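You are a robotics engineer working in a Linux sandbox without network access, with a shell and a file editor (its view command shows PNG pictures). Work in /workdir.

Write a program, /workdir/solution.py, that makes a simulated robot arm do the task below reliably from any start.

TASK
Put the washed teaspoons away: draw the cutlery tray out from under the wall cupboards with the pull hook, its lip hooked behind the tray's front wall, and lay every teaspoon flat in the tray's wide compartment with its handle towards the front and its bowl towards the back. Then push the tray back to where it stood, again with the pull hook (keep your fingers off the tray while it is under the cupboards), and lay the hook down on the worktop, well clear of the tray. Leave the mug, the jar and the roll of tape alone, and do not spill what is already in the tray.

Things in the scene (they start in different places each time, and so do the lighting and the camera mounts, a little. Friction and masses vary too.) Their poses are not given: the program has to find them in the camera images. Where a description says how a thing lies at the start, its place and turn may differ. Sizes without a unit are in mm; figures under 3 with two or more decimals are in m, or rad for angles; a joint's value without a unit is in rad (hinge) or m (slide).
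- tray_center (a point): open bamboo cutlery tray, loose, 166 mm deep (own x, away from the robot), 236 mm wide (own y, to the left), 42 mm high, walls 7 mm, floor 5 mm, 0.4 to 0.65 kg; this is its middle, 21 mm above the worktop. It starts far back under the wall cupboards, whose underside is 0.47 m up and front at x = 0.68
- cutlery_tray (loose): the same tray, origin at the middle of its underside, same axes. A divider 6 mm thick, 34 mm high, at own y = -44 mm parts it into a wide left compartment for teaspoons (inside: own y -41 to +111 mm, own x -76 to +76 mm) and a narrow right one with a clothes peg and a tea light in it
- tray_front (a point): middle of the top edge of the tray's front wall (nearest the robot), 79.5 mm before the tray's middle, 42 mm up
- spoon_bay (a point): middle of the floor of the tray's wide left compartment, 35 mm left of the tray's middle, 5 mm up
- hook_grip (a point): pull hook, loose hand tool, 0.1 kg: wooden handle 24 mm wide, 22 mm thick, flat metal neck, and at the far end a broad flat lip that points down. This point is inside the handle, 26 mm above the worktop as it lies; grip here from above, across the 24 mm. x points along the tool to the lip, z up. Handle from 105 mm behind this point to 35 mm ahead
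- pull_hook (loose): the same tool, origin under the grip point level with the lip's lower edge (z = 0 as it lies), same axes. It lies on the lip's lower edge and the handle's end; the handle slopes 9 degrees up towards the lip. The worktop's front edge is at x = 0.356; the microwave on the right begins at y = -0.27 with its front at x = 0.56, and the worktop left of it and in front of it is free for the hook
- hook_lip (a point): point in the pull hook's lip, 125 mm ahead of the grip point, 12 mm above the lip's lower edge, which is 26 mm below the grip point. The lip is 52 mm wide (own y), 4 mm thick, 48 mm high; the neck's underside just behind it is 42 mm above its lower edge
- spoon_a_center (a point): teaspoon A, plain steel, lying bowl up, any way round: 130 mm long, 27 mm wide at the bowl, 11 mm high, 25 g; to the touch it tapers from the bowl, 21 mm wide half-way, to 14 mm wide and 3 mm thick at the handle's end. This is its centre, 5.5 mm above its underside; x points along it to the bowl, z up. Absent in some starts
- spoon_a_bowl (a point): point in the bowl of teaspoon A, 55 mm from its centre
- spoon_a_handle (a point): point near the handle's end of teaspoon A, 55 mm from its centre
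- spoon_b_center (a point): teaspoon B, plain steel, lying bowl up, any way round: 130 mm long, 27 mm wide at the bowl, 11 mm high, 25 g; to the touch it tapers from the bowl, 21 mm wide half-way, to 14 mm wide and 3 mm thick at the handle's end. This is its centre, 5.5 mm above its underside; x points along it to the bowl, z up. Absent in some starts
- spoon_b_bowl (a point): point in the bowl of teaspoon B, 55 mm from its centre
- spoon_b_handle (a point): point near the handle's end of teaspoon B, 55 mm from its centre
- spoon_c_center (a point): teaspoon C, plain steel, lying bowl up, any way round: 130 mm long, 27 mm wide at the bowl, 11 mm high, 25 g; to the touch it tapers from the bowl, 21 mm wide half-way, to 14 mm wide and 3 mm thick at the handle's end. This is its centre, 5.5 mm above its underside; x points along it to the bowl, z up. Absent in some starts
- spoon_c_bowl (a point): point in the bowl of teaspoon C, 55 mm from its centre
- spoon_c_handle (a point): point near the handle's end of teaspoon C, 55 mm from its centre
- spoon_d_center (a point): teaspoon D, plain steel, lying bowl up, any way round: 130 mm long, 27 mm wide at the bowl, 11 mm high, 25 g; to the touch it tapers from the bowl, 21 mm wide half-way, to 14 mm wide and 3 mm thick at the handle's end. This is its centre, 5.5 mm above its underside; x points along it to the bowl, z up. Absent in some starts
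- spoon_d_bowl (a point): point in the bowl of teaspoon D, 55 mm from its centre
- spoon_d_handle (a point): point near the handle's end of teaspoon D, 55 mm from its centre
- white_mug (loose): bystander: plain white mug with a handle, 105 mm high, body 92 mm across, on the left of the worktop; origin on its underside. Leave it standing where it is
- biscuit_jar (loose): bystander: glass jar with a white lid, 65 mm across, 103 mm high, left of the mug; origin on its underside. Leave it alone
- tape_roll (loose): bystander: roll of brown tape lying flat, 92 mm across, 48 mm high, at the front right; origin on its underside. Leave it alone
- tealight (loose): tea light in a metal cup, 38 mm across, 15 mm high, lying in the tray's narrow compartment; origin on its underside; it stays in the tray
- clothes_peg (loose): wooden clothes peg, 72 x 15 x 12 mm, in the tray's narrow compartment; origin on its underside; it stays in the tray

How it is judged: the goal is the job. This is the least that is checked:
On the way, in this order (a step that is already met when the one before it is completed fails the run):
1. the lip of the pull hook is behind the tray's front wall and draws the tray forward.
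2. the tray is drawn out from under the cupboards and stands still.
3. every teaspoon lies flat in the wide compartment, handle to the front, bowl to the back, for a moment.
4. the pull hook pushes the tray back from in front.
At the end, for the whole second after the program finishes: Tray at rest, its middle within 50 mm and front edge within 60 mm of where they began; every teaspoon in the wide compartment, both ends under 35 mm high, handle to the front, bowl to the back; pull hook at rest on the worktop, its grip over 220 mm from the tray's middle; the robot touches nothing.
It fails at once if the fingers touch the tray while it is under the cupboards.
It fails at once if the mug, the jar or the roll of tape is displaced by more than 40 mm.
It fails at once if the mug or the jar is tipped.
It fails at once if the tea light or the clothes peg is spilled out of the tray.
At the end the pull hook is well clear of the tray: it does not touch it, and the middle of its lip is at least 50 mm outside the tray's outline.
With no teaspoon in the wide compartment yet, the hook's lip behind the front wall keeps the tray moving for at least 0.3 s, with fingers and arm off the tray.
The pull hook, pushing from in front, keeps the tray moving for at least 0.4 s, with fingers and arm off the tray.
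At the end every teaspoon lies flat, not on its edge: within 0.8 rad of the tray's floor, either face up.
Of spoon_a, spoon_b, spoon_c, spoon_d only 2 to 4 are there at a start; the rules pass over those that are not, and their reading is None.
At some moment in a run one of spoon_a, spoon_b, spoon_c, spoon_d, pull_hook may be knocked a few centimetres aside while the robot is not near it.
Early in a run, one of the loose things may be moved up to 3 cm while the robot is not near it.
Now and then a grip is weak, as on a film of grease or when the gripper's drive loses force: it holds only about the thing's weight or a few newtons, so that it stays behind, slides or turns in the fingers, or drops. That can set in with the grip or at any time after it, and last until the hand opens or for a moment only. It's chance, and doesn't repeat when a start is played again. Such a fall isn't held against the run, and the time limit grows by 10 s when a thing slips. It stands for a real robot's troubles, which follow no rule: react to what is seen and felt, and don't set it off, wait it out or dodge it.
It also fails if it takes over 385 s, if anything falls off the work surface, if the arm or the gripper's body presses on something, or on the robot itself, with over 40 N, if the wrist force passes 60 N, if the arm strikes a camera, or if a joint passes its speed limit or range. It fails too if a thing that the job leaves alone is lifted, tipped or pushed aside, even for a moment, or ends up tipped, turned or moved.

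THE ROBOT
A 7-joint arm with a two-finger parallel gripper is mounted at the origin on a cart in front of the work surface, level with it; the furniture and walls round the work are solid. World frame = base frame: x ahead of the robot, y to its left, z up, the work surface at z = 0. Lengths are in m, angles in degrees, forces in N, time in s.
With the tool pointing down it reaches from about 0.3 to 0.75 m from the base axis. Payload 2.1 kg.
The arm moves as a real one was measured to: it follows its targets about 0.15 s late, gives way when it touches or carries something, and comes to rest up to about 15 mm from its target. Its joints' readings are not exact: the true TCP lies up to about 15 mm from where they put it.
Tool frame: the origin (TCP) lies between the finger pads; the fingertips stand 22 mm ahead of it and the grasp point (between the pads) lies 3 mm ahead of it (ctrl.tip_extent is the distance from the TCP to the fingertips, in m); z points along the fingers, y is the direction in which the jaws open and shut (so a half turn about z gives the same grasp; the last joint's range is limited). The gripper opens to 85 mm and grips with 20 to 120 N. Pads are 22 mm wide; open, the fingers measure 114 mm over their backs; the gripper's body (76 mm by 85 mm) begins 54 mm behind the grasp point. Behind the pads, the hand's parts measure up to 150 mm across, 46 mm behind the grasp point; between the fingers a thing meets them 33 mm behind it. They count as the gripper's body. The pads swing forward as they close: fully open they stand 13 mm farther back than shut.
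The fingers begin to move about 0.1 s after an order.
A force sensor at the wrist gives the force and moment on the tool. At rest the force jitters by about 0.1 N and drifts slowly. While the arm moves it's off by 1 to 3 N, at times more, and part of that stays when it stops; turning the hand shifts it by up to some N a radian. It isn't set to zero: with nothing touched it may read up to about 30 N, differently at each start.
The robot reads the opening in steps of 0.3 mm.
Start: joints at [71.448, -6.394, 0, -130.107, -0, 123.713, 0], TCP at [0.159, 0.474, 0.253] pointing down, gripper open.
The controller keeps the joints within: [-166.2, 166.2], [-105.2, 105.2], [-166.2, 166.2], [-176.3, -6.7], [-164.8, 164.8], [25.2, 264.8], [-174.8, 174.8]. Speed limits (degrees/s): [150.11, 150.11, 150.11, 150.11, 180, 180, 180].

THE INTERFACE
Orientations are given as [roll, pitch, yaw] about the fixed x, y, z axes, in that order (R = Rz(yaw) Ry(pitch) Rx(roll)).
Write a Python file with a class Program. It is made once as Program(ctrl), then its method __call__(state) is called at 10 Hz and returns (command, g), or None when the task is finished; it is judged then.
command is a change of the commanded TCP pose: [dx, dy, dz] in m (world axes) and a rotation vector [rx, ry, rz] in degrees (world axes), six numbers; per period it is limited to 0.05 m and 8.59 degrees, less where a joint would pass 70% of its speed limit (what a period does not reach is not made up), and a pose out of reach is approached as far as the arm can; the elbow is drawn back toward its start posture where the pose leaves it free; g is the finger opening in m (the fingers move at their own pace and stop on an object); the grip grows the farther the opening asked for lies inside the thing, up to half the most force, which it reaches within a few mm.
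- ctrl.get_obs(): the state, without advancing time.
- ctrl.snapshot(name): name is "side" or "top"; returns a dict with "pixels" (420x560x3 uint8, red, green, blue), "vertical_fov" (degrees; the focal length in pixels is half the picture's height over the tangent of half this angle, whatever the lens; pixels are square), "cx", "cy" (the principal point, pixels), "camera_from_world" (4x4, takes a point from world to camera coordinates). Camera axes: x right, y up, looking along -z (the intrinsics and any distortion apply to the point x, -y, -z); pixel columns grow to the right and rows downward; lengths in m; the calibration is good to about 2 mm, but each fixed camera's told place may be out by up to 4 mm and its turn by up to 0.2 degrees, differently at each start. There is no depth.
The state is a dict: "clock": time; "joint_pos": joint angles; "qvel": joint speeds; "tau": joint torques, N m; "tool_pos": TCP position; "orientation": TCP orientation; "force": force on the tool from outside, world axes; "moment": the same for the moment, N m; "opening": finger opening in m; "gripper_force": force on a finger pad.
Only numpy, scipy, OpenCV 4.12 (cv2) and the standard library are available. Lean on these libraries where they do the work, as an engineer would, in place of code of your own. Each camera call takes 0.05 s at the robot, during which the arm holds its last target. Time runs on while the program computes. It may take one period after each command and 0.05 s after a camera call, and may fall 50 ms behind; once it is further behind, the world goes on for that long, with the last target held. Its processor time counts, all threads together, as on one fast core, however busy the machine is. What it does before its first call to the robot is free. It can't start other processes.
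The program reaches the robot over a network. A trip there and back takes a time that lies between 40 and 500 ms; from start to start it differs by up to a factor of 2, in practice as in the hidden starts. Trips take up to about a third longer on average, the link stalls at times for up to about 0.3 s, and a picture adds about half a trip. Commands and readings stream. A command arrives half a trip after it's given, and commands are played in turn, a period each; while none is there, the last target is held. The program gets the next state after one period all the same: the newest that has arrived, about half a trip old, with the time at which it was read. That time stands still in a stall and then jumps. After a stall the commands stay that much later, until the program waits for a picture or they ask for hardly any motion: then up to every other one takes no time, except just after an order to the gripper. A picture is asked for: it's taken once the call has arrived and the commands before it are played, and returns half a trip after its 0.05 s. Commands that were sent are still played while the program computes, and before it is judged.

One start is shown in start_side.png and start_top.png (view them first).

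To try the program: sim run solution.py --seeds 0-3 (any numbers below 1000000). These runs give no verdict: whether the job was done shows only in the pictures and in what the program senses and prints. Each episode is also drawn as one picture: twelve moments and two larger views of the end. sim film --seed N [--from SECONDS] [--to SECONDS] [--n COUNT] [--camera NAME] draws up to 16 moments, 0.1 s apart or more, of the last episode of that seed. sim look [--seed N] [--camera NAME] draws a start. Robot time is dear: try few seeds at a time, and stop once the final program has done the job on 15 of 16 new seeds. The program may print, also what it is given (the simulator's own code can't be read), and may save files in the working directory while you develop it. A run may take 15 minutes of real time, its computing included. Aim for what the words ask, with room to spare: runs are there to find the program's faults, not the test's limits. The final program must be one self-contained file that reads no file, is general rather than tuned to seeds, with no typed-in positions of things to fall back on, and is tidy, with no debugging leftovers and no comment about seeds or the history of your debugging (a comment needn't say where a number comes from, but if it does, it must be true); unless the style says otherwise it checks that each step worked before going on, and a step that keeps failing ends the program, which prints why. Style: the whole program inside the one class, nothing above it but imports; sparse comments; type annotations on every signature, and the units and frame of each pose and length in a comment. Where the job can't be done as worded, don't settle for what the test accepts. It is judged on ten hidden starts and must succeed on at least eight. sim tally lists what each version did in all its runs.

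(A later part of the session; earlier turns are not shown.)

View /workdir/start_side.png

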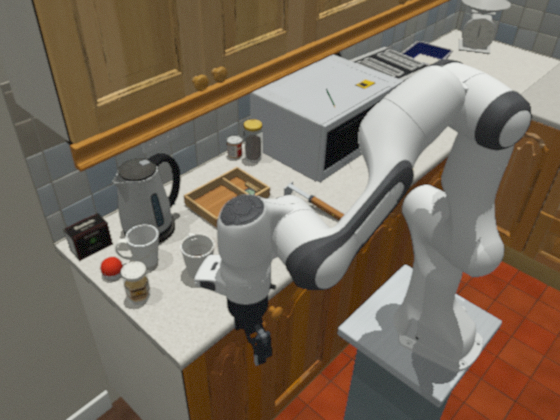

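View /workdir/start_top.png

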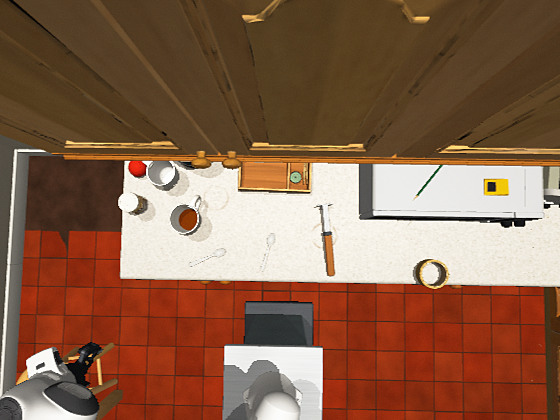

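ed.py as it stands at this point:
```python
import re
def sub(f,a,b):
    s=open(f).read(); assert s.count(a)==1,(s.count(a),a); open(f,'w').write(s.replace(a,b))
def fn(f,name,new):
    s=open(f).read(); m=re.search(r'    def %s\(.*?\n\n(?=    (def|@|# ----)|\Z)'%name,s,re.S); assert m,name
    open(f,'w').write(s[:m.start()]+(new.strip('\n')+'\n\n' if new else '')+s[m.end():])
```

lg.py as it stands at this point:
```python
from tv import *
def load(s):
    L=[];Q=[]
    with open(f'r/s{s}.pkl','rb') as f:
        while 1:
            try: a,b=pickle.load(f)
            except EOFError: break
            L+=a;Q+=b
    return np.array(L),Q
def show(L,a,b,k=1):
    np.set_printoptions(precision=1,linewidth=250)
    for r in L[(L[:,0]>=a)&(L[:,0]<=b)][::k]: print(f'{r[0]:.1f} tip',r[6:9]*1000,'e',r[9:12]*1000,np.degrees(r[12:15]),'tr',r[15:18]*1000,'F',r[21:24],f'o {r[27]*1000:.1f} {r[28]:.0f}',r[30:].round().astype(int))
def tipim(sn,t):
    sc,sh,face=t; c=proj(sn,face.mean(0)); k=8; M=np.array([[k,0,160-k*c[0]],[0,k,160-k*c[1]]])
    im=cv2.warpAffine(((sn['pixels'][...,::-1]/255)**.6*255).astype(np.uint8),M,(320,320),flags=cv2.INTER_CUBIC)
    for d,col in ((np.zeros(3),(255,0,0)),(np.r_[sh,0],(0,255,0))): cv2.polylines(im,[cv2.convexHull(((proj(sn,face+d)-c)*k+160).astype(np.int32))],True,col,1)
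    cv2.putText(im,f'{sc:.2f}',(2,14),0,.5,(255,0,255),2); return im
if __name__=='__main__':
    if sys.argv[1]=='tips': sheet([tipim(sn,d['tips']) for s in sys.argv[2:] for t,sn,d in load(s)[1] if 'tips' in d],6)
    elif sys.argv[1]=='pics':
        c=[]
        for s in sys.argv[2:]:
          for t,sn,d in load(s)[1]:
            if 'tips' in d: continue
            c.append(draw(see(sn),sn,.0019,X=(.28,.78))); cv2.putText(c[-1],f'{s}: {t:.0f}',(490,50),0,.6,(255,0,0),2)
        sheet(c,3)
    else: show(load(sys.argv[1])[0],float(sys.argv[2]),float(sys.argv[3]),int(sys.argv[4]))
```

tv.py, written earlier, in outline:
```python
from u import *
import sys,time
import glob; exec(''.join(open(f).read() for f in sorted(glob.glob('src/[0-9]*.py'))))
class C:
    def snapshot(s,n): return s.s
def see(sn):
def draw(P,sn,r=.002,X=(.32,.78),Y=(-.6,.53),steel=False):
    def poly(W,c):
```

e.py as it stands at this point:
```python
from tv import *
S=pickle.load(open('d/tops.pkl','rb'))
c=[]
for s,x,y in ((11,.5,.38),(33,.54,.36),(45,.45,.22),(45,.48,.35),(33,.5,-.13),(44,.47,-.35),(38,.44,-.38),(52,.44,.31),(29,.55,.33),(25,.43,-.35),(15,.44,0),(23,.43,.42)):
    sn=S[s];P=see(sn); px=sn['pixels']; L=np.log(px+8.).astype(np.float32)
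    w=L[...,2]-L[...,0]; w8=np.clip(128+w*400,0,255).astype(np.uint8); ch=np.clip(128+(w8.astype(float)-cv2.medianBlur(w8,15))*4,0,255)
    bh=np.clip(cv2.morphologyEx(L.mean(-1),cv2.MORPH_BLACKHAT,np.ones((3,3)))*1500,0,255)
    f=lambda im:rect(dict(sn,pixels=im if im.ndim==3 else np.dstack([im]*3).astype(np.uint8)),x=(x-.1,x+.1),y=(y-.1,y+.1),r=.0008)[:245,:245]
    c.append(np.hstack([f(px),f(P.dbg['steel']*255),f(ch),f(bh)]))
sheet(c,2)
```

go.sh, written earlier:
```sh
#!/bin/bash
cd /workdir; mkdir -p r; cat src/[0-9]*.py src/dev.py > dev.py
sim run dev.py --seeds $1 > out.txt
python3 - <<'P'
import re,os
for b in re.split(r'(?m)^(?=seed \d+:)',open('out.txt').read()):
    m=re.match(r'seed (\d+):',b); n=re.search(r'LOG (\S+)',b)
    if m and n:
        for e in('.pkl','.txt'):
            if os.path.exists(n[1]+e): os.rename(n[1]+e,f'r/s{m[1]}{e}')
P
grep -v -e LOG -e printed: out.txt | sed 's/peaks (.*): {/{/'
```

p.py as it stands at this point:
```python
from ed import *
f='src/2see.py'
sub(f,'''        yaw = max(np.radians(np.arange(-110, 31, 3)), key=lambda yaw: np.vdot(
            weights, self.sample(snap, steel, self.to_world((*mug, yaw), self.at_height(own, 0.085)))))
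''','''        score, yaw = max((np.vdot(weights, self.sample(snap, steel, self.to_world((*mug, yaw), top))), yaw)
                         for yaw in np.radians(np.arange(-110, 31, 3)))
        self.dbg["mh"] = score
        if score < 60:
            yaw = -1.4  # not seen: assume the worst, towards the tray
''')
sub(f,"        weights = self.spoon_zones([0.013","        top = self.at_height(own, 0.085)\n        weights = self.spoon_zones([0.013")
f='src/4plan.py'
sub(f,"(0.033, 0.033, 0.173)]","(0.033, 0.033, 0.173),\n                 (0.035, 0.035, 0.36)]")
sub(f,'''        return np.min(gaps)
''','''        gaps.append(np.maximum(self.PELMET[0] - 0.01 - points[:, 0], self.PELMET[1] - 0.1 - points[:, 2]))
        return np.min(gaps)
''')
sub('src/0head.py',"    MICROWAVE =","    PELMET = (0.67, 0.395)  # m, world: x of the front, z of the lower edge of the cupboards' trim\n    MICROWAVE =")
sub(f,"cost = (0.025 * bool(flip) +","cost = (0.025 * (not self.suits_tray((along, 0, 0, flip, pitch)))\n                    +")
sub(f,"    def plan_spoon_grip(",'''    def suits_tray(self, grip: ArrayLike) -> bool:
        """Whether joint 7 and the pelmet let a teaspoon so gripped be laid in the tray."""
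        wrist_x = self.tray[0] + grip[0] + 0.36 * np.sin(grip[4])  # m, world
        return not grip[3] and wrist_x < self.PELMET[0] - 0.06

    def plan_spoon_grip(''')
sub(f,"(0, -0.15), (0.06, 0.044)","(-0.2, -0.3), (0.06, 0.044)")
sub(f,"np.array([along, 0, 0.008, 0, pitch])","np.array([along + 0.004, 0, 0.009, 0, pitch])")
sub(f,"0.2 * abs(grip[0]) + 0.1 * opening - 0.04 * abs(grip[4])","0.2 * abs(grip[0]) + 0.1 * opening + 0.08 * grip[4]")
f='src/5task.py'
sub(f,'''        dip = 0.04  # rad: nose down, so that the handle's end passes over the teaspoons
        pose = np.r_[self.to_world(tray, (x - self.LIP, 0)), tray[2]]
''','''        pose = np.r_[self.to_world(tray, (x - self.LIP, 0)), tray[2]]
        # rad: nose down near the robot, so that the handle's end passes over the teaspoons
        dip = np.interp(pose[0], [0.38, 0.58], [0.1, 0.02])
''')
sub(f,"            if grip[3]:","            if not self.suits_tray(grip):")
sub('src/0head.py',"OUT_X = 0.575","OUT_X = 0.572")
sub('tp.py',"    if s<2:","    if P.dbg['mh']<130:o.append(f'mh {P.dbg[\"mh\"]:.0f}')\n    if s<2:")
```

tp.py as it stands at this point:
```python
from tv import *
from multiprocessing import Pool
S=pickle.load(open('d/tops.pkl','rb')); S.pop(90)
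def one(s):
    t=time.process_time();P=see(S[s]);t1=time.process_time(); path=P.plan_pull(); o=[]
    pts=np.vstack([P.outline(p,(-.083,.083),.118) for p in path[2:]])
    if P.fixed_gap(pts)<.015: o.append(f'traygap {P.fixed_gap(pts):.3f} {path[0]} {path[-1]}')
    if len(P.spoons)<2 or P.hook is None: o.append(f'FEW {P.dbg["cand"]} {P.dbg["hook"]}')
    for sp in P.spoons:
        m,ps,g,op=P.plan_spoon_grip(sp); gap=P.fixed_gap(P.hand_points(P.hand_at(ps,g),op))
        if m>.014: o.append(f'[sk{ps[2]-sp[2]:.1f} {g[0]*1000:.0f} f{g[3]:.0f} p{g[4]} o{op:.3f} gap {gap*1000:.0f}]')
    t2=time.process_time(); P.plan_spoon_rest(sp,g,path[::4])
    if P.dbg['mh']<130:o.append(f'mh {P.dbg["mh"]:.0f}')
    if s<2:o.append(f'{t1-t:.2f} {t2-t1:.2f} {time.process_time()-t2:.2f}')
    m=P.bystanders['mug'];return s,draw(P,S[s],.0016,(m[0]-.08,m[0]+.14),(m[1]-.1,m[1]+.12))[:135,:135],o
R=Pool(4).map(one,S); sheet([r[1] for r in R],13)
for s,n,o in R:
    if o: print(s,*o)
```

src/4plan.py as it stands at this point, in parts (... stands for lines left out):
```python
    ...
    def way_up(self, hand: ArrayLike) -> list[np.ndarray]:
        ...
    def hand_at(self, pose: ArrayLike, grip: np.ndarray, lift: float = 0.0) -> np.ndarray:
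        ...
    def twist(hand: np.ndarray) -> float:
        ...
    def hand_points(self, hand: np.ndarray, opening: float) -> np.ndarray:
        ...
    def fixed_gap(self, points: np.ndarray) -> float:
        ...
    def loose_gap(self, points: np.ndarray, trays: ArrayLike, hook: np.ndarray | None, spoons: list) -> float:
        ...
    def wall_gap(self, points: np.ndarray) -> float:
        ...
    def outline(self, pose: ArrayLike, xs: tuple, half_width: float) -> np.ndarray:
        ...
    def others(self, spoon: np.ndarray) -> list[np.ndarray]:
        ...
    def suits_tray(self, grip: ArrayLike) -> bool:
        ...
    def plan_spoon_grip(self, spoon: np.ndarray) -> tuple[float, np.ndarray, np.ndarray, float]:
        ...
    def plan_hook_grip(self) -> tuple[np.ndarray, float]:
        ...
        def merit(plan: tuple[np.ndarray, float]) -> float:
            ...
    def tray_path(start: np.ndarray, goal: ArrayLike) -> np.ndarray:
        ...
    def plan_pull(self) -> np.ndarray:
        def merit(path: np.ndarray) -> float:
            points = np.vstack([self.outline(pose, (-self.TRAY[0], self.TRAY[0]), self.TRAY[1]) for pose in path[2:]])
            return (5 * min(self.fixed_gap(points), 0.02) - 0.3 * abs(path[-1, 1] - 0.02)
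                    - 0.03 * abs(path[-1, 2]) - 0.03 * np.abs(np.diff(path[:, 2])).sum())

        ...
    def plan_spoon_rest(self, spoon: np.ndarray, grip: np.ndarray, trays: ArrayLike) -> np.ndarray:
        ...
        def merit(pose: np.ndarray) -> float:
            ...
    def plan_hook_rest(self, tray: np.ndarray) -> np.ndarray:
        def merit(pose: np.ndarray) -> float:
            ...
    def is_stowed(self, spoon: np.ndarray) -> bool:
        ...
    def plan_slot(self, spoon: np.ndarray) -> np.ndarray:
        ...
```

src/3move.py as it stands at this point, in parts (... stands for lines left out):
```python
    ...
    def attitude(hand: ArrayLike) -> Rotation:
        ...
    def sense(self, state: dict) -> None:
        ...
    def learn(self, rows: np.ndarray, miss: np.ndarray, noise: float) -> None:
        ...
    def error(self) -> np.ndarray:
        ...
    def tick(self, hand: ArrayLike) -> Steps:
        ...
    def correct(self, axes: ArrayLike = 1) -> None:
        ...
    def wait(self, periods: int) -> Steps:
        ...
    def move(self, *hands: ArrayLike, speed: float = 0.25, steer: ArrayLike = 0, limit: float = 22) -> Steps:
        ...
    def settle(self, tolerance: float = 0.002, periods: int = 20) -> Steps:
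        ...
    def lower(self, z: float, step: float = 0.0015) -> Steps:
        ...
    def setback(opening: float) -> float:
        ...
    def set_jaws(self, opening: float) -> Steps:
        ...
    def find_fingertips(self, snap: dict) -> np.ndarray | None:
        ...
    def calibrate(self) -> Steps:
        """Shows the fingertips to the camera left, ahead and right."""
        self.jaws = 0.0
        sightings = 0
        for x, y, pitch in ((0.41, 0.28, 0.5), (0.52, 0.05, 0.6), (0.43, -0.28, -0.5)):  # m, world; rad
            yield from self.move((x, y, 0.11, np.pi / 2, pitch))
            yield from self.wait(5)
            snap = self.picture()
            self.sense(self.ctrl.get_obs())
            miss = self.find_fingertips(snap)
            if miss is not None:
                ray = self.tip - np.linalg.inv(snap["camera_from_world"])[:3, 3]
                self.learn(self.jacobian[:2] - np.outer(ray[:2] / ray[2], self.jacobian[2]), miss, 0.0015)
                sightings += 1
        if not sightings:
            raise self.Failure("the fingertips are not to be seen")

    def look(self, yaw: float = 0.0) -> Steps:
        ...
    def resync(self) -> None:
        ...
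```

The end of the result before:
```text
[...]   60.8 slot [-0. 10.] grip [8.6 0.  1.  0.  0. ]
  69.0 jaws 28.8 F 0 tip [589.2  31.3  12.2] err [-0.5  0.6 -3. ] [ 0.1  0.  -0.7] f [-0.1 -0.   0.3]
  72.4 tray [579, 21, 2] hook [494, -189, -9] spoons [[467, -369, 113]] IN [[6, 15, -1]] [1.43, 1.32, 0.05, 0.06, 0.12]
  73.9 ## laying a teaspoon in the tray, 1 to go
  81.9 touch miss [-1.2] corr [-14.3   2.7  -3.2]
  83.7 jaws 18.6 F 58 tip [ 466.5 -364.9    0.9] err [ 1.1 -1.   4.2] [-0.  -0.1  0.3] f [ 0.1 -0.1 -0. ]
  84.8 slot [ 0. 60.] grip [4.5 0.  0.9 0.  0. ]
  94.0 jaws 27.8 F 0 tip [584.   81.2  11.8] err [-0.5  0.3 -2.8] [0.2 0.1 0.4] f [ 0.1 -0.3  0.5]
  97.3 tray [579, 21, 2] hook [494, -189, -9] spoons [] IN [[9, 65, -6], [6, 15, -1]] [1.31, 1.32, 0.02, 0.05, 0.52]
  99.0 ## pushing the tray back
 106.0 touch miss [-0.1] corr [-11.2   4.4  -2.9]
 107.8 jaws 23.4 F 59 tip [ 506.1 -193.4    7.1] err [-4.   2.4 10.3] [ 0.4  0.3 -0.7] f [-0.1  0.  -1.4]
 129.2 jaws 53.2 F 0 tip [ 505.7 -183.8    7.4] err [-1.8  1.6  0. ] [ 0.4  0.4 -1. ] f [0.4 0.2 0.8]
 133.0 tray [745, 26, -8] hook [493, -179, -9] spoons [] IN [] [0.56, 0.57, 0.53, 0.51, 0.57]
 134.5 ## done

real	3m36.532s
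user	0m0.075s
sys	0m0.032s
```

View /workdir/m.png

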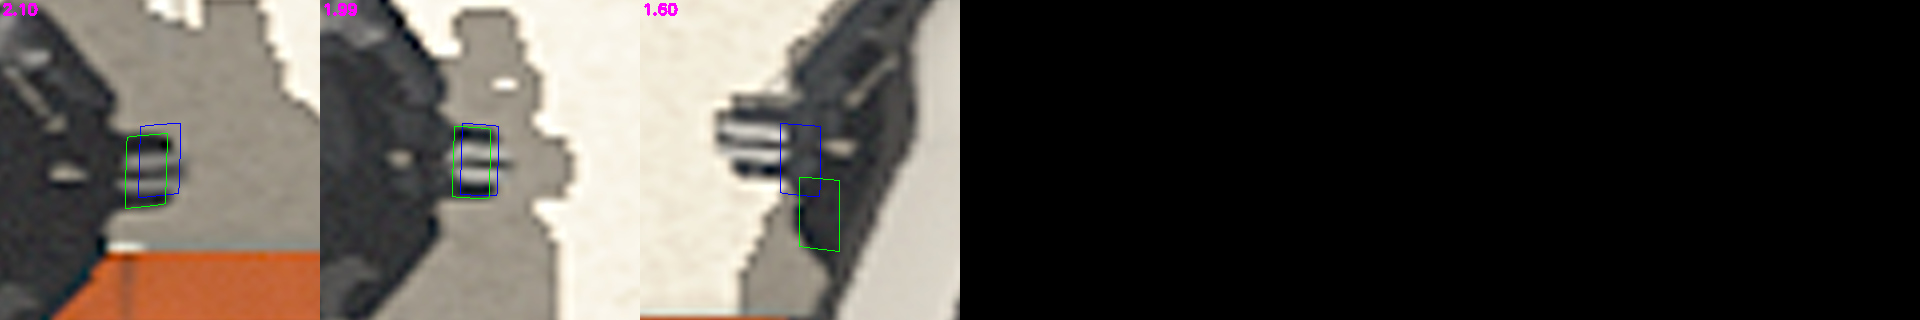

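```bash
cd /workdir; cat > p.py <<'E'
from ed import *
f='src/3move.py'
fn(f,'find_fingertips','''
    def find_fingertips(self, snap: dict) -> np.ndarray | None:
        """How far (m, world x, y) the shut fingers, two dark prongs beside light pads, are from their estimate."""
        y, z = np.mgrid[-0.02:0.0201:0.001, -0.036:0.001:0.002].reshape(2, -1)  # m, tool, from the tips
        face = self.tip + self.turn.apply(np.c_[np.full_like(y, -0.011 * np.sign(self.hand[4])), y, z])
        shifts = np.mgrid[-0.026:0.0261:0.001, -0.026:0.0261:0.001].reshape(2, -1).T
        shade = -self.sample(snap, np.log(snap["bright"].clip(0.06, 0.45)), face + self.at_height(shifts, 0.0)[:, None])
        scores = []
        for side in (-1, 1):
            lane, behind = np.abs(side * y - 0.0105) < 0.003, z < -0.013
            scores += [shade @ self.contrast(lane & behind, beside) for beside in
                       (lane & ~behind, behind & (np.abs(side * y - 0.004) < 0.0025), behind & (side * y > 0.0145))]
        score = np.mean(scores, axis=0) + np.min(scores, axis=0)
        self.dbg["tips"] = (score.max(), shifts[score.argmax()], face[(np.abs(y) < .0135) & behind])
        return shifts[score.argmax()] if score.max() > 0.7 else None
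''')
E
python3 p.py; python3 lg.py pics 0
cat > e.py <<'E'
from tv import *
from multiprocessing import Pool
S=pickle.load(open('d/tops.pkl','rb')); S.pop(90)
W=Program.SPOON_WEIGHTS
def one(s):
    o=[]; f0=Program.find_mug_handle
    def f(P,sn,st):
        for k in ([1,1,1,1,1],[1,0,0,1,1],[0,0,0,1,0],[1,.3,.3,1,1],[1,.3,.3,2,1]):
            P.SPOON_WEIGHTS=W*k; h=f0(P,sn,st); m=P.bystanders['mug']; o.append(round(np.degrees(np.arctan2(h[1]-m[1],h[0]-m[0]))))
        return h
    Program.find_mug_handle=f; Program.find_spoons=lambda *a:[]; see(S[s]); Program.find_mug_handle=f0; return s,o
for s,o in Pool(4).map(one,S):
    if np.ptp(o)>15: print(s,o,'MISS' if s in(6,8,11,35,37,80,82,87,92,108,115) else '')
E
OMP_NUM_THREADS=1 python3 e.py
```

View /workdir/m.png

```text
0 [-53, 7, -80, -53, -53] 
1 [-65, 28, -77, -80, 28] 
2 [-47, -17, -62, -47, -47] 
4 [-44, -23, -56, -44, -44] 
6 [-86, -50, -62, -50, -50] MISS
8 [-23, -20, 7, -23, -23] MISS
9 [-35, -110, -62, -35, -47] 
11 [-2, -2, -80, -2, -2] MISS
16 [-20, -41, -41, -41, -41] 
20 [-35, -38, -17, -38, -38] 
35 [-38, -38, -59, -38, -38] MISS
36 [-5, -80, -38, -80, -23] 
37 [-41, -41, 28, -41, -41] MISS
38 [10, -26, 7, -26, -26] 
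39 [-56, -23, -71, -56, -56] 
41 [-50, -26, 19, -26, -26] 
44 [-56, -23, -71, -56, -71] 
47 [1, -23, -14, -62, -23] 
51 [-59, -32, -71, -80, -71] 
52 [-56, -89, -80, -89, -86] 
59 [-26, -35, -47, -35, -35] 
62 [-47, -95, -62, -95, -62] 
64 [1, -23, -17, -23, -23] 
68 [-2, -8, -20, 1, -20] 
80 [-17, -44, -44, -41, -44] MISS
81 [-74, -53, -98, 4, -101] 
87 [-41, -41, -80, -41, -41] MISS
88 [-11, -32, -23, -32, -32] 
91 [-62, -29, -74, -62, -62] 
102 [-20, -68, -53, -20, -20] 
104 [-74, -5, -2, -80, -5] 
107 [-74, 28, -74, 28, 28] 
115 [-20, -17, -11, -17, -53] MISS
```

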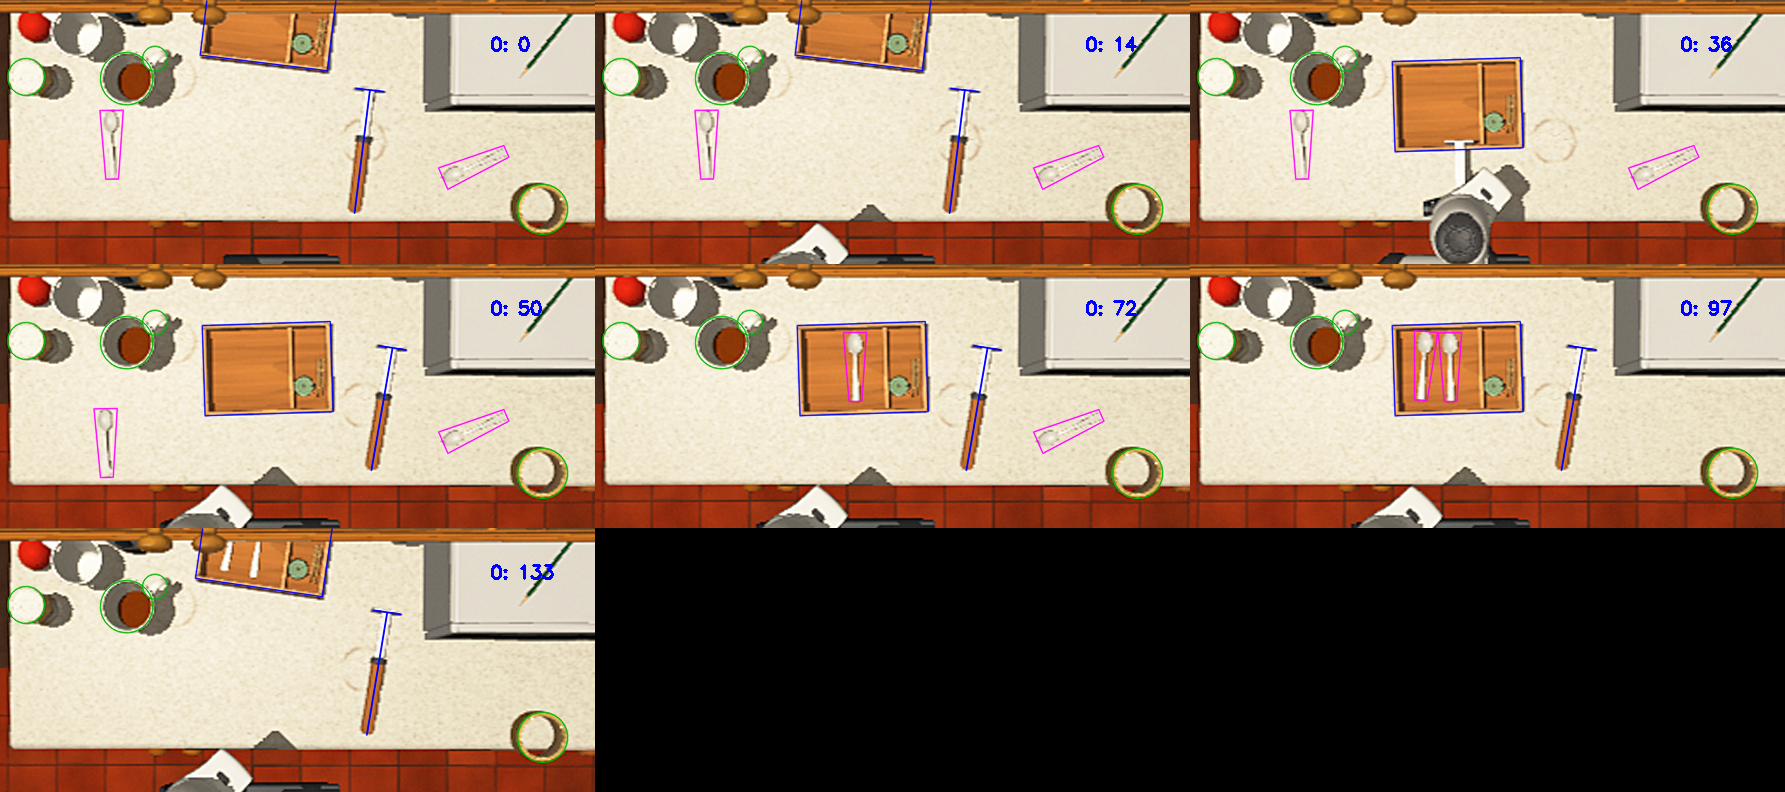

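```bash
cd /workdir; cat > p.py <<'E'
from ed import *
f='src/2see.py'
sub(f,'''        self.dbg["mh"] = score
        if score < 60:
            yaw = -1.4  # not seen: assume the worst, towards the tray
''','')
sub(f,'''        score, yaw = max((np.vdot(weights, self.sample(snap, steel, self.to_world((*mug, yaw), top))), yaw)
                         for''','''        _, yaw = max((np.vdot(weights, self.sample(snap, steel, self.to_world((*mug, yaw), top))), yaw)
                     for''')
sub('tp.py',"    if P.dbg['mh']<130:o.append(f'mh {P.dbg[\"mh\"]:.0f}')\n","")
sub('src/4plan.py','''            return (5 * min(self.fixed_gap(points), 0.02) - 0.3''','''            from_mug = np.linalg.norm(points[:, :2] - self.bystanders["mug"][:2], axis=1).min()
            return (5 * min(self.fixed_gap(points), 0.02) + min(from_mug, 0.095) - 0.3''')
sub('src/3move.py','''((0.41, 0.28, 0.5), (0.52, 0.05, 0.6), (0.43, -0.28, -0.5)):  # m, world; rad''','''self.SHOW:''')
sub('src/0head.py',"    TWIST =","    # x m, y m (world) and pitch rad at which the fingertips are shown to the camera\n    SHOW = ((0.41, 0.28, 0.5), (0.53, 0.06, 0.6), (0.53, -0.02, -0.6), (0.43, -0.28, -0.5))\n    TWIST =")
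E
python3 p.py; time ./go.sh 1,4,12,16;  cat r/s{1,4,12,16}.txt | cut -c1-220; python3 lg.py tips 1 4 12 16
```

View /workdir/m.png

```text
seed 1: ran (204.31 s, 8.0 s of it while the program computed)
  {'wrist_N': 17.35, 'joint_speed': 0.53}
     17.6 s  moving a teaspoon out of the tray's way
     39.5 s  drawing the tray out
     75.2 s  laying a teaspoon in the tray, 4 to go
     98.5 s  laying a teaspoon in the tray, 3 to go
    121.1 s  laying a teaspoon in the tray, 2 to go
    143.4 s  laying a teaspoon in the tray, 1 to go
    167.1 s  pushing the tray back
    202.8 s  done
seed 4: ran (206.75 s, 7.68 s of it while the program computed)
  {'wrist_N': 14.79, 'joint_speed': 0.47}
     17.7 s  moving a teaspoon out of the tray's way
     41.3 s  drawing the tray out
     77.7 s  laying a teaspoon in the tray, 4 to go
    100.4 s  laying a teaspoon in the tray, 3 to go
    122.7 s  laying a teaspoon in the tray, 2 to go
    145.3 s  laying a teaspoon in the tray, 1 to go
    170.0 s  pushing the tray back
    205.2 s  done
seed 12: ran (186.39 s, 9.21 s of it while the program computed)
  {'wrist_N': 13.65, 'joint_speed': 0.49}
     18.3 s  moving a teaspoon out of the tray's way
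     42.1 s  drawing the tray out
     78.2 s  laying a teaspoon in the tray, 3 to go
    101.7 s  laying a teaspoon in the tray, 2 to go
    126.2 s  laying a teaspoon in the tray, 1 to go
    148.9 s  pushing the tray back
    184.8 s  done
seed 16: ran (212.24 s, 8.43 s of it while the program computed)
  {'wrist_N': 16.74, 'joint_speed': 0.55}
     18.1 s  moving a teaspoon out of the tray's way
     41.0 s  drawing the tray out
     77.0 s  laying a teaspoon in the tray, 4 to go
    100.9 s  laying a teaspoon in the tray, 3 to go
    126.9 s  laying a teaspoon in the tray, 2 to go
    151.8 s  laying a teaspoon in the tray, 1 to go
    174.1 s  pushing the tray back
    210.7 s  done
seed 1 drawn, picture: /workdir/pics/film_13_1.png
seed 4 drawn, picture: /workdir/pics/film_13_4.png
seed 12 drawn, picture: /workdir/pics/film_13_12.png
seed 16 drawn, picture: /workdir/pics/film_13_16.png
4 run
   0.0 tray [767, -3, 6] hook [500, -178, 7] spoons [[436, -346, -55], [486, 5, -46], [491, 233, -149], [501, 394, -25]] IN [] [1.56, 1.43, 1.3, 1.22]
   4.0 tips 1.95 [-10.   9.] corr [0. 0. 0.]
   6.9 tips 1.71 [-2.  2.] corr [-6.6 10.2 -0. ]
  10.4 tips 1.66 [ 5. -1.] corr [-6.  13.2 -1.2]
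  13.2 tips 2.25 [2. 1.] corr [ 2.1 11.   0.4]
  16.3 tray [768, -3, 6] hook [500, -178, 7] spoons [[436, -346, -55], [486, 5, -46], [491, 233, -149], [500, 395, -25]] IN [] [1.58, 1.41, 1.29, 1.22]
  17.6 ## moving a teaspoon out of the tray's way
  24.1 touch miss [-1.8] corr [-4.  11.5 -1. ]
  25.7 jaws 19.0 F 59 tip [492.9   2.4   1.3] err [ 0.3 -0.9  3.9] [-0.1  0.   0.8] f [ 0.3 -0.1 -0.2]
  34.6 jaws 39.0 F 0 tip [414.3 313.6   1.7] err [ 0.9  0.3 -3. ] [-0.   0.1  0.6] f [-0.  -0.2  0.7]
  38.3 tray [768, -3, 6] hook [500, -178, 7] spoons [[436, -346, -55], [491, 233, -149], [501, 394, -25], [415, 318, -93]] IN [] [1.57, 1.28, 1.21, 1.28]
  39.5 ## drawing the tray out
  46.4 touch miss [-0.2] corr [-1.2 11.5 -2.9]
  48.2 jaws 23.4 F 59 tip [ 512.6 -182.     7.1] err [-4.7  2.7  9.5] [0.4 0.2 0. ] f [ 0.4 -0.  -1.1]
  70.0 jaws 53.2 F 0 tip [ 503.9 -192.9    6.9] err [-1.4  1.5  0. ] [ 0.4  0.3 -1. ] f [-0.2 -0.1  0.6]
  73.9 tray [584, -10, 0] hook [492, -193, -7] spoons [[435, -346, -55], [460, 283, -140], [413, 319, -97], [500, 395, -25]] IN [] [1.53, 1.28, 1.35, 1.19]
  75.2 ## laying a teaspoon in the tray, 4 to go
  82.5 touch miss [-1.] corr [ 2.8 11.5 -3.2]
  84.0 jaws 18.6 F 58 tip [ 443.5 -352.5    1.1] err [-0.8 -0.6  4.1] [-0.2  0.2  0.5] f [-0.2  0.1 -0.6]
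  85.2 slot [ 0. -8.] grip [9.7 0.  1.1 0.  0. ]
  93.8 jaws 27.8 F 0 tip [595.  -17.6  12.2] err [-0.5 -0.1 -3. ] [-0.  0. -0.] f [ 0.2 -0.   0.3]
  97.2 tray [584, -10, -1] hook [492, -193, -7] spoons [[460, 283, -140], [413, 320, -97], [500, 395, -25]] IN [[5, -9, 0]] [1.29, 1.3, 1.32, 1.22]
  98.5 ## laying a teaspoon in the tray, 3 to go
 105.7 touch miss [-0.3] corr [-9.9  9.5 -3.2]
 107.2 jaws 18.6 F 58 tip [415.6 317.8   0.5] err [ 0.1 -0.4  3.1] [-0.2  0.2  0.6] f [-0.1  0.1 -0.4]
 108.4 slot [ 0.  20.7] grip [1.6 0.  0.5 0.  0. ]
 116.4 jaws 27.8 F 0 tip [587.   11.6  11.8] err [-0.5 -0.9 -2.9] [-0.3  0.   0.1] f [0.1 0.2 0.1]
 119.8 tray [584, -9, -1] hook [492, -193, -7] spoons [[460, 282, -138], [500, 394, -25]] IN [[5, -10, 0], [-3, 20, 3]] [1.45, 1.28, 1.2, 1.29]
 121.1 ## laying a teaspoon in the tray, 2 to go
 127.5 touch miss [-0.5] corr [-11.4  11.5  -3.7]
 129.0 jaws 19.7 F 58 tip [507.9 395.    1.4] err [-0.6 -0.6  3.7] [0.  0.1 0.9] f [-0.5  0.2 -0.4]
 130.2 slot [-0.  49.3] grip [6.6 0.  1.4 0.  0. ]
 138.6 jaws 28.8 F 0 tip [592.9  40.7  12.3] err [-0.6 -0.9 -2.7] [-0.3  0.  -0. ] f [ 0.2 -0.2  0.1]
 142.0 tray [584, -9, -1] hook [492, -193, -7] spoons [[460, 282, -138]] IN [[-5, 49, 1], [5, -10, 0], [-3, 17, 0]] [1.47, 1.27, 1.23, 1.27]
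 143.4 ## laying a teaspoon in the tray, 1 to go
 150.8 touch miss [-0.4] corr [-9.4 10.5 -3.4]
 152.6 jaws 18.6 F 58 tip [461.9 283.    0.4] err [-2.2 -1.7  3.8] [-0.2  0.3  0.9] f [ 0.5  0.2 -0.4]
 153.7 slot [ 0. 78.] grip [-1.6  0.   0.4  0.   0. ]
 162.5 jaws 27.8 F 0 tip [585.   68.7  11.3] err [-0.5 -0.1 -2.5] [-0.  0. -0.] f [-0.3  0.1  0. ]
 165.9 tray [584, -10, -1] hook [492, -193, -7] spoons [] IN [[-5, 78, -5], [5, -10, 0], [-5, 45, -1], [-3, 17, 0]] [1.25, 1.23, 1.22, 1.27]
 167.1 ## pushing the tray back
 174.1 touch miss [0.6] corr [-1.1 11.4 -3.5]
 175.8 jaws 23.4 F 59 tip [ 504.9 -198.1    6. ] err [-4.2  2.4 10.3] [ 0.4  0.3 -0.5] f [-0.2  0.4 -1.4]
 197.5 jaws 53.2 F 0 tip [ 505.  -181.4    5.4] err [-2.   1.8  0. ] [ 0.4  0.4 -0.9] f [ 0.  -0.4  1.2]
 201.3 tray [776, -3, 7] hook [492, -183, 1] spoons [] IN [] []
 202.8 ## done
   0.0 tray [778, 12, -6] hook [529, -144, 1] spoons [[415, 189, 85], [511, 392, 69], [450, -5, 150], [427, -340, 24]] IN [] [1.5, 1.46, 1.36, 1.37]
   4.2 tips 2.29 [-10.   6.] corr [0. 0. 0.]
   7.0 tips 1.63 [-2.  3.] corr [-7.3  7.5 -0.7]
  10.4 tips 0.93 [ 4. -3.] corr [-6.8 12.4 -2.9]
  13.3 tips 2.16 [ 1. -2.] corr [-0.  9. -1.]
  16.3 tray [778, 12, -6] hook [520, -128, 2] spoons [[415, 189, 85], [511, 392, 69], [427, -340, 24], [450, -5, 150]] IN [] [1.51, 1.47, 1.38, 1.26]
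  17.7 ## moving a teaspoon out of the tray's way
  25.6 touch miss [-2.7] corr [-5.1  7.5 -0.2]
  27.1 jaws 18.6 F 58 tip [448.8  -4.9   0.8] err [1.4 0.1 4.2] [ 0.   0.1 -0.4] f [-0.1  0.5 -0.4]
  36.1 jaws 38.6 F 0 tip [415.3 402.    1.4] err [ 0.2 -0.4 -2.9] [0.  0.  1.1] f [-0.2  0.   0.3]
  39.9 tray [778, 12, -6] hook [520, -128, 1] spoons [[417, 393, 90], [415, 189, 85], [511, 393, 69], [427, -340, 24]] IN [] [1.59, 1.51, 1.45, 1.39]
  41.3 ## drawing the tray out
  48.0 touch miss [-0.4] corr [-3.5  8.4 -2.7]
  49.7 jaws 23.4 F 59 tip [ 533.  -131.3    7. ] err [-4.4  1.8 10.5] [ 0.4  0.4 -0.3] f [ 0.2  0.4 -1.2]
  72.3 jaws 53.2 F 0 tip [ 505.2 -192.9    6.4] err [-2.1  1.2  0. ] [ 0.4  0.4 -0.7] f [-0.2  0.2  0.9]
  76.3 tray [585, 21, 0] hook [493, -192, -8] spoons [[417, 393, 90], [415, 189, 85], [511, 393, 69], [426, -340, 24]] IN [] [1.54, 1.49, 1.39, 1.31]
  77.7 ## laying a teaspoon in the tray, 4 to go
  84.4 touch miss [-1.] corr [-11.6   7.5  -3. ]
  85.9 jaws 18.6 F 58 tip [420.6 401.9   0.9] err [-1.1 -1.3  2.9] [-0.2  0.1  0.1] f [-0.2  0.1 -0.3]
  87.0 slot [-0. -8.] grip [8.8 0.  0.9 0.  0. ]
  95.6 jaws 27.8 F 0 tip [595.3  13.3  12. ] err [-0.1  0.  -2.5] [ 0.  0. -0.] f [ 0.  -0.1  0.2]
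  99.1 tray [585, 21, 0] hook [493, -192, -8] spoons [[414, 189, 85], [511, 393, 69], [427, -340, 24]] IN [[4, -9, -2]] [1.49, 1.4, 1.28, 1.34]
 100.4 ## laying a teaspoon in the tray, 3 to go
 107.0 touch miss [0.] corr [-8.4  7.  -3.2]
 108.5 jaws 18.6 F 58 tip [421.1 196.2   0.2] err [-0.5  0.6  4.2] [ 0.2  0.1 -0.3] f [0.1 0.3 0.1]
 109.8 slot [-0.  20.7] grip [8.  0.  0.2 0.  0. ]
 118.0 jaws 27.8 F 0 tip [594.6  42.   11.4] err [-0.5  0.2 -2.8] [ 0.1  0.  -0. ] f [ 0.1 -0.1  0.1]
 121.4 tray [585, 21, 0] hook [493, -192, -8] spoons [[511, 392, 69], [426, -340, 24]] IN [[4, -13, -4], [4, 20, -3]] [1.41, 1.24, 1.36, 1.29]
 122.7 ## laying a teaspoon in the tray, 2 to go
 129.5 touch miss [-1.1] corr [-11.6   9.   -3.7]
 131.0 jaws 18.6 F 58 tip [516.5 399.6   1. ] err [ 0.3 -0.2  4. ] [-0.1  0.   0.3] f [-0.5 -0.2 -0.3]
 132.3 slot [-0.  49.3] grip [8.8 0.  1.  0.  0. ]
 140.7 jaws 27.8 F 0 tip [595.7  70.8  12.1] err [-0.3  0.  -2.7] [ 0.  0. -0.] f [0.3 0.1 0.3]
 144.1 tray [585, 21, 0] hook [493, -192, -8] spoons [[427, -340, 24]] IN [[4, 15, -4], [4, 48, -2], [4, -12, -3]] [1.23, 1.3, 1.35, 1.28]
 145.3 ## laying a teaspoon in the tray, 1 to go
 152.8 touch miss [-0.2] corr [-0.1  8.1 -3.9]
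 154.5 jaws 19.0 F 58 tip [ 434.9 -340.6    0.3] err [ 0.7 -0.8  4.2] [0.1 0.  0.2] f [ 0.3 -0.1  0.5]
 155.7 slot [ 0. 78.] grip [7.3 0.  0.3 0.  0. ]
 165.3 jaws 28.1 F 0 tip [593.9  99.5  10.9] err [ 0.1 -0.  -2.7] [-0.1  0.  -0.3] f [-0.4  0.   0. ]
 168.7 tray [585, 21, 0] hook [493, -192, -8] spoons [] IN [[2, 76, 0], [4, 44, -4], [4, -12, -4], [4, 16, -4]] [1.28, 1.23, 1.21, 1.31]
 170.0 ## pushing the tray back
 176.9 touch miss [0.5] corr [-3.   8.2 -3.5]
 178.7 jaws 23.7 F 29 tip [ 505.8 -196.8    6.4] err [-5.1  2.7  9.5] [ 0.5  0.4 -0.4] f [-0.5  0.2 -0.8]
 200.1 jaws 52.9 F 0 tip [ 507.8 -183.1   13.4] err [-2.4  0.7  0. ] [ 0.1  0.7 -0.1] f [-0.1  0.1  0.9]
 203.8 tray [788, 9, -7] hook [493, -183, 0] spoons [] IN [] [0.55, 0.51, 0.44, 0.43, 0.45]
 205.2 ## done
   0.0 tray [734, 52, -4] hook [495, -117, 0] spoons [[408, -352, -84], [458, 88, 168], [506, 406, 75]] IN [] [1.64, 1.6, 1.54, 0.1, 0.24]
   4.2 tips 2.12 [-7.  8.] corr [0. 0. 0.]
   7.0 tips 1.86 [-2.  2.] corr [-4.2  8.7  0.3]
  10.6 tips 0.86 [ 5. -1.] corr [-4.  11.3 -1.1]
  13.6 tips 1.98 [2. 1.] corr [3.2 9.1 0.5]
  16.7 tray [734, 52, -4] hook [495, -117, 0] spoons [[408, -352, -84], [458, 87, 168], [549, 421, 67]] IN [] [1.64, 1.57, 1.28, 0.22, 0.11]
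  18.3 ## moving a teaspoon out of the tray's way
  26.5 touch miss [-2.1] corr [-3.2  8.8 -0.9]
  28.1 jaws 18.3 F 58 tip [457.7  87.8   0.7] err [1.3 0.6 4.2] [ 0.1  0.1 -0.6] f [-0.1 -0.  -0.7]
  36.8 jaws 38.3 F 0 tip [451.1 400.3   1.4] err [-0.6  0.6 -2.9] [0.2 0.2 0.2] f [-0.1  0.   0.3]
  40.6 tray [734, 52, -4] hook [495, -117, 0] spoons [[453, 395, 91], [408, -352, -84], [549, 421, 67]] IN [] [1.56, 1.64, 1.28, 0.21, 0.13]
  42.1 ## drawing the tray out
  48.8 touch miss [0.2] corr [-0.5  9.2 -2.9]
  50.7 jaws 23.4 F 59 tip [ 508.6 -120.2    6.9] err [-4.4  1.7 10.6] [ 0.4  0.3 -0. ] f [ 0.4 -0.1 -1.5]
  72.8 jaws 53.2 F 0 tip [ 505.8 -181.2    6.5] err [-2.   1.3  0. ] [ 0.4  0.3 -0.8] f [-0.3  0.1  0.4]
  76.6 tray [584, 58, 1] hook [492, -182, 0] spoons [[453, 396, 91], [408, -352, -84], [549, 421, 67]] IN [] [1.6, 1.65, 1.27, 0.2, 0.24]
  78.2 ## laying a teaspoon in the tray, 3 to go
  85.3 touch miss [-1.3] corr [-8.2  9.2 -3. ]
  86.9 jaws 18.6 F 58 tip [455.8 403.5   1.3] err [-1.  -1.1  2.3] [-0.2  0.2  0. ] f [-0.  -0.  -0.7]
  88.1 slot [-0. -8.] grip [7.9 0.  1.3 0.  0. ]
  96.5 jaws 27.8 F 0 tip [593.   50.4  12.7] err [ 0.8  0.1 -2.5] [ 0.   0.1 -0. ] f [0.2 0.2 0.1]
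  99.9 tray [584, 58, 1] hook [492, -182, 0] spoons [[408, -352, -84], [549, 421, 67]] IN [[3, -8, -4]] [1.65, 1.28, 1.27, 0.14, 0.23]
 101.7 ## laying a teaspoon in the tray, 2 to go
 109.6 touch miss [-0.2] corr [ 3.8  9.3 -3.6]
 111.2 jaws 19.0 F 59 tip [ 411.4 -359.4    0.9] err [-0.8 -0.6  4.1] [-0.   0.   0.2] f [ 0.1 -0.3 -0.1]
 112.4 slot [-0. 35.] grip [7.5 0.  0.9 0.  0. ]
 121.3 jaws 28.1 F 0 tip [592.5  93.6  12.1] err [-0.1 -0.2 -2.6] [-0.  0.  0.] f [ 0.1  0.1 -0. ]
 124.7 tray [584, 58, 1] hook [492, -182, 0] spoons [[549, 421, 67]] IN [[1, 33, -1], [3, -8, -4]] [1.28, 1.29, 1.27, 0.21, 0.06]
 126.2 ## laying a teaspoon in the tray, 1 to go
 133.4 touch miss [-0.6] corr [-7.7  9.7 -3.4]
 135.4 jaws 13.6 F 59 tip [532.  398.9   2.5] err [-4.  -2.8  6.3] [-0.3  0.4  0.1] f [ 0.3 -0.4  0. ]
 136.6 slot [-0. 78.] grip [ -27.2    0.     2.5    0.  -200. ]
 144.1 jaws 22.7 F 0 tip [556.6 135.9  13.4] err [-0.3 -0.  -2.8] [0.  0.1 0. ] f [0.2 0.  0.3]
 147.4 tray [584, 58, 1] hook [492, -182, 0] spoons [] IN [[4, 74, 0], [1, 33, -1], [3, -8, -4]] [1.32, 1.3, 1.28, 0.07, 0.06]
 148.9 ## pushing the tray back
 155.8 touch miss [0.5] corr [ 0.2  9.4 -3.4]
 157.6 jaws 23.4 F 60 tip [ 504.4 -186.8    6.5] err [-4.5  2.5 10.1] [ 0.4  0.3 -0. ] f [ 0.4 -0.3 -1.5]
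 179.7 jaws 53.2 F 0 tip [ 505.3 -181.4    6.6] err [-1.6  1.4  0. ] [ 0.4  0.3 -1. ] f [-0.1 -0.1  0.7]
 183.5 tray [747, 50, -4] hook [492, -183, 2] spoons [] IN [] [0.64, 0.5, 0.56, 0.45]
 184.8 ## done
   0.0 tray [758, 8, -2] hook [497, -92, 22] spoons [[489, -370, 118], [475, 6, -110], [520, 244, -173], [497, 302, -44]] IN [] [1.5, 1.44, 1.46, 1.33]
   4.0 tips 2.48 [-9.  1.] corr [0. 0. 0.]
   6.8 tips 2.22 [-1.  3.] corr [-7.6  2.8 -1.8]
  10.4 tips 1.3 [ 6. -5.] corr [-6.8  8.4 -3.9]
  13.2 tips 1.99 [ 3. -1.] corr [ 0.7  3.3 -0.8]
  16.5 tray [758, 8, -2] hook [497, -92, 23] spoons [[489, -370, 118], [520, 244, -173], [475, 6, -110], [499, 331, -45]] IN [] [1.49, 1.52, 1.45, 1.11]
  18.1 ## moving a teaspoon out of the tray's way
  25.7 touch miss [-2.1] corr [-3.6  2.9 -0.8]
  27.3 jaws 19.0 F 58 tip [480.3   2.4   0.5] err [-2.6 -0.7  2.7] [0.  0.3 0.9] f [-0.8 -0.1 -0.7]
  35.5 jaws 39.0 F 0 tip [ 416.5 -242.1    0.9] err [-0.7 -0.9 -2.9] [-0.3  0.2 -0.1] f [0.2 0.  0.4]
  39.5 tray [758, 8, -2] hook [497, -92, 23] spoons [[412, -235, -88], [489, -370, 118], [520, 244, -173], [499, 331, -45]] IN [] [1.7, 1.5, 1.52, 1.09]
  41.0 ## drawing the tray out
  47.9 touch miss [0.1] corr [-2.7  2.4 -2.8]
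  49.9 jaws 23.4 F 59 tip [510.  -94.1   7. ] err [-3.   1.6 11.4] [ 0.4  0.2 -0.5] f [-0.1 -0.2 -1.1]
  71.8 jaws 53.2 F 0 tip [ 503.5 -142.5    6.8] err [-1.8  1.5  0. ] [ 0.4  0.4 -1. ] f [-0.1 -0.1  0.7]
  75.5 tray [579, 14, -4] hook [492, -142, -8] spoons [[412, -235, -87], [489, -370, 118], [521, 244, -173], [499, 331, -45]] IN [] [1.67, 1.45, 1.46, 1.07]
  77.0 ## laying a teaspoon in the tray, 4 to go
  84.3 touch miss [-0.2] corr [ 0.1  2.1 -2.9]
  86.0 jaws 19.3 F 58 tip [ 415.6 -244.1    1.3] err [0.4 0.9 4.2] [ 0.1 -0.1  0.2] f [ 0.1 -0.3  0.3]
  87.2 slot [-0. -8.] grip [9.2 0.  1.3 0.  0. ]
  95.9 jaws 28.5 F 0 tip [589.4   5.1  12.1] err [-0.5 -0.1 -2.7] [-0.  0. -0.] f [-0.1  0.1  0. ]
  99.4 tray [580, 14, -4] hook [492, -142, -8] spoons [[489, -370, 118], [520, 244, -173], [499, 331, -45]] IN [[0, -9, 1]] [1.47, 1.48, 1.31, 1.09]
 100.9 ## laying a teaspoon in the tray, 3 to go
 109.4 touch miss [-0.8] corr [-7.5  3.4 -3.1]
 111.0 jaws 21.7 F 58 tip [495.3 242.7   1. ] err [1.2 0.8 4.1] [ 0.   0.1 -0.2] f [-0.2  0.5 -0.4]
 112.2 slot [-0.  20.7] grip [24.5  0.   1.   0.   0. ]
 122.1 jaws 30.8 F 0 tip [606.5  32.7  12.1] err [-0.4  0.  -2.7] [0. 0. 0.] f [-0.2 -0.   0.2]
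 125.6 tray [579, 14, -4] hook [492, -142, -8] spoons [[489, -370, 118], [499, 331, -45]] IN [[-1, -11, -5], [-4, 18, 2]] [1.47, 1.24, 1.26, 1.07]
 126.9 ## laying a teaspoon in the tray, 2 to go
 135.1 touch miss [-0.7] corr [ 2.   3.3 -3.6]
 137.0 jaws 21.7 F 57 tip [ 472.5 -355.3    1.3] err [-4.3  3.3  6.3] [0.4 0.5 0.1] f [ 0.1 -0.1 -0.3]
 138.2 slot [-0.  49.3] grip [20.4  0.   1.3  0.   0. ]
 147.1 jaws 30.8 F 0 tip [604.2  61.2  12.3] err [ 0.2  0.5 -2.8] [0.2 0.1 0.2] f [-0.1  0.2  0.3]
 150.4 tray [580, 14, -4] hook [492, -142, -8] spoons [[499, 331, -45]] IN [[-1, -11, -5], [-5, 45, 5], [-4, 16, -3]] [1.22, 1.2, 1.28, 1.08]
 151.8 ## laying a teaspoon in the tray, 1 to go
 158.6 touch miss [0.5] corr [-10.    3.   -4.2]
 160.7 jaws 14.2 F 57 tip [472.1 352.2   2.2] err [-3.8 -3.5  6.8] [-0.3  0.2 -0.1] f [-0.3 -0.5  0.8]
 161.9 slot [-0. 78.] grip [ -34.3    0.     2.2    0.  -200. ]
 169.5 jaws 23.4 F 0 tip [551.6  94.1  12.8] err [ 0.9 -0.  -2.8] [-0.1  0.1 -0.2] f [-0.2 -0.4  0.2]
 172.7 tray [579, 14, -4] hook [492, -142, -8] spoons [] IN [[-1, -11, -5], [-3, 78, 6], [-5, 45, 5], [-4, 16, -3]] [1.22, 1.29, 1.2, 1.28]
 174.1 ## pushing the tray back
 180.7 touch miss [0.5] corr [-2.1  2.2 -3.1]
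 182.4 jaws 23.1 F 59 tip [ 491.9 -144.5    6.4] err [-3.6  1.8  7.9] [ 0.4  0.3 -0.3] f [ 0.5 -0.  -1.5]
 205.3 jaws 52.9 F 0 tip [ 492.4 -201.5    6.1] err [-1.9  1.6  0. ] [ 0.5  0.3 -0.9] f [-0.1 -0.1  0.8]
 209.2 tray [766, 8, -2] hook [493, -201, 1] spoons [] IN [] [0.57, 0.5, 0.5]
 210.7 ## done

real	4m39.545s
user	0m0.059s
sys	0m0.026s
```

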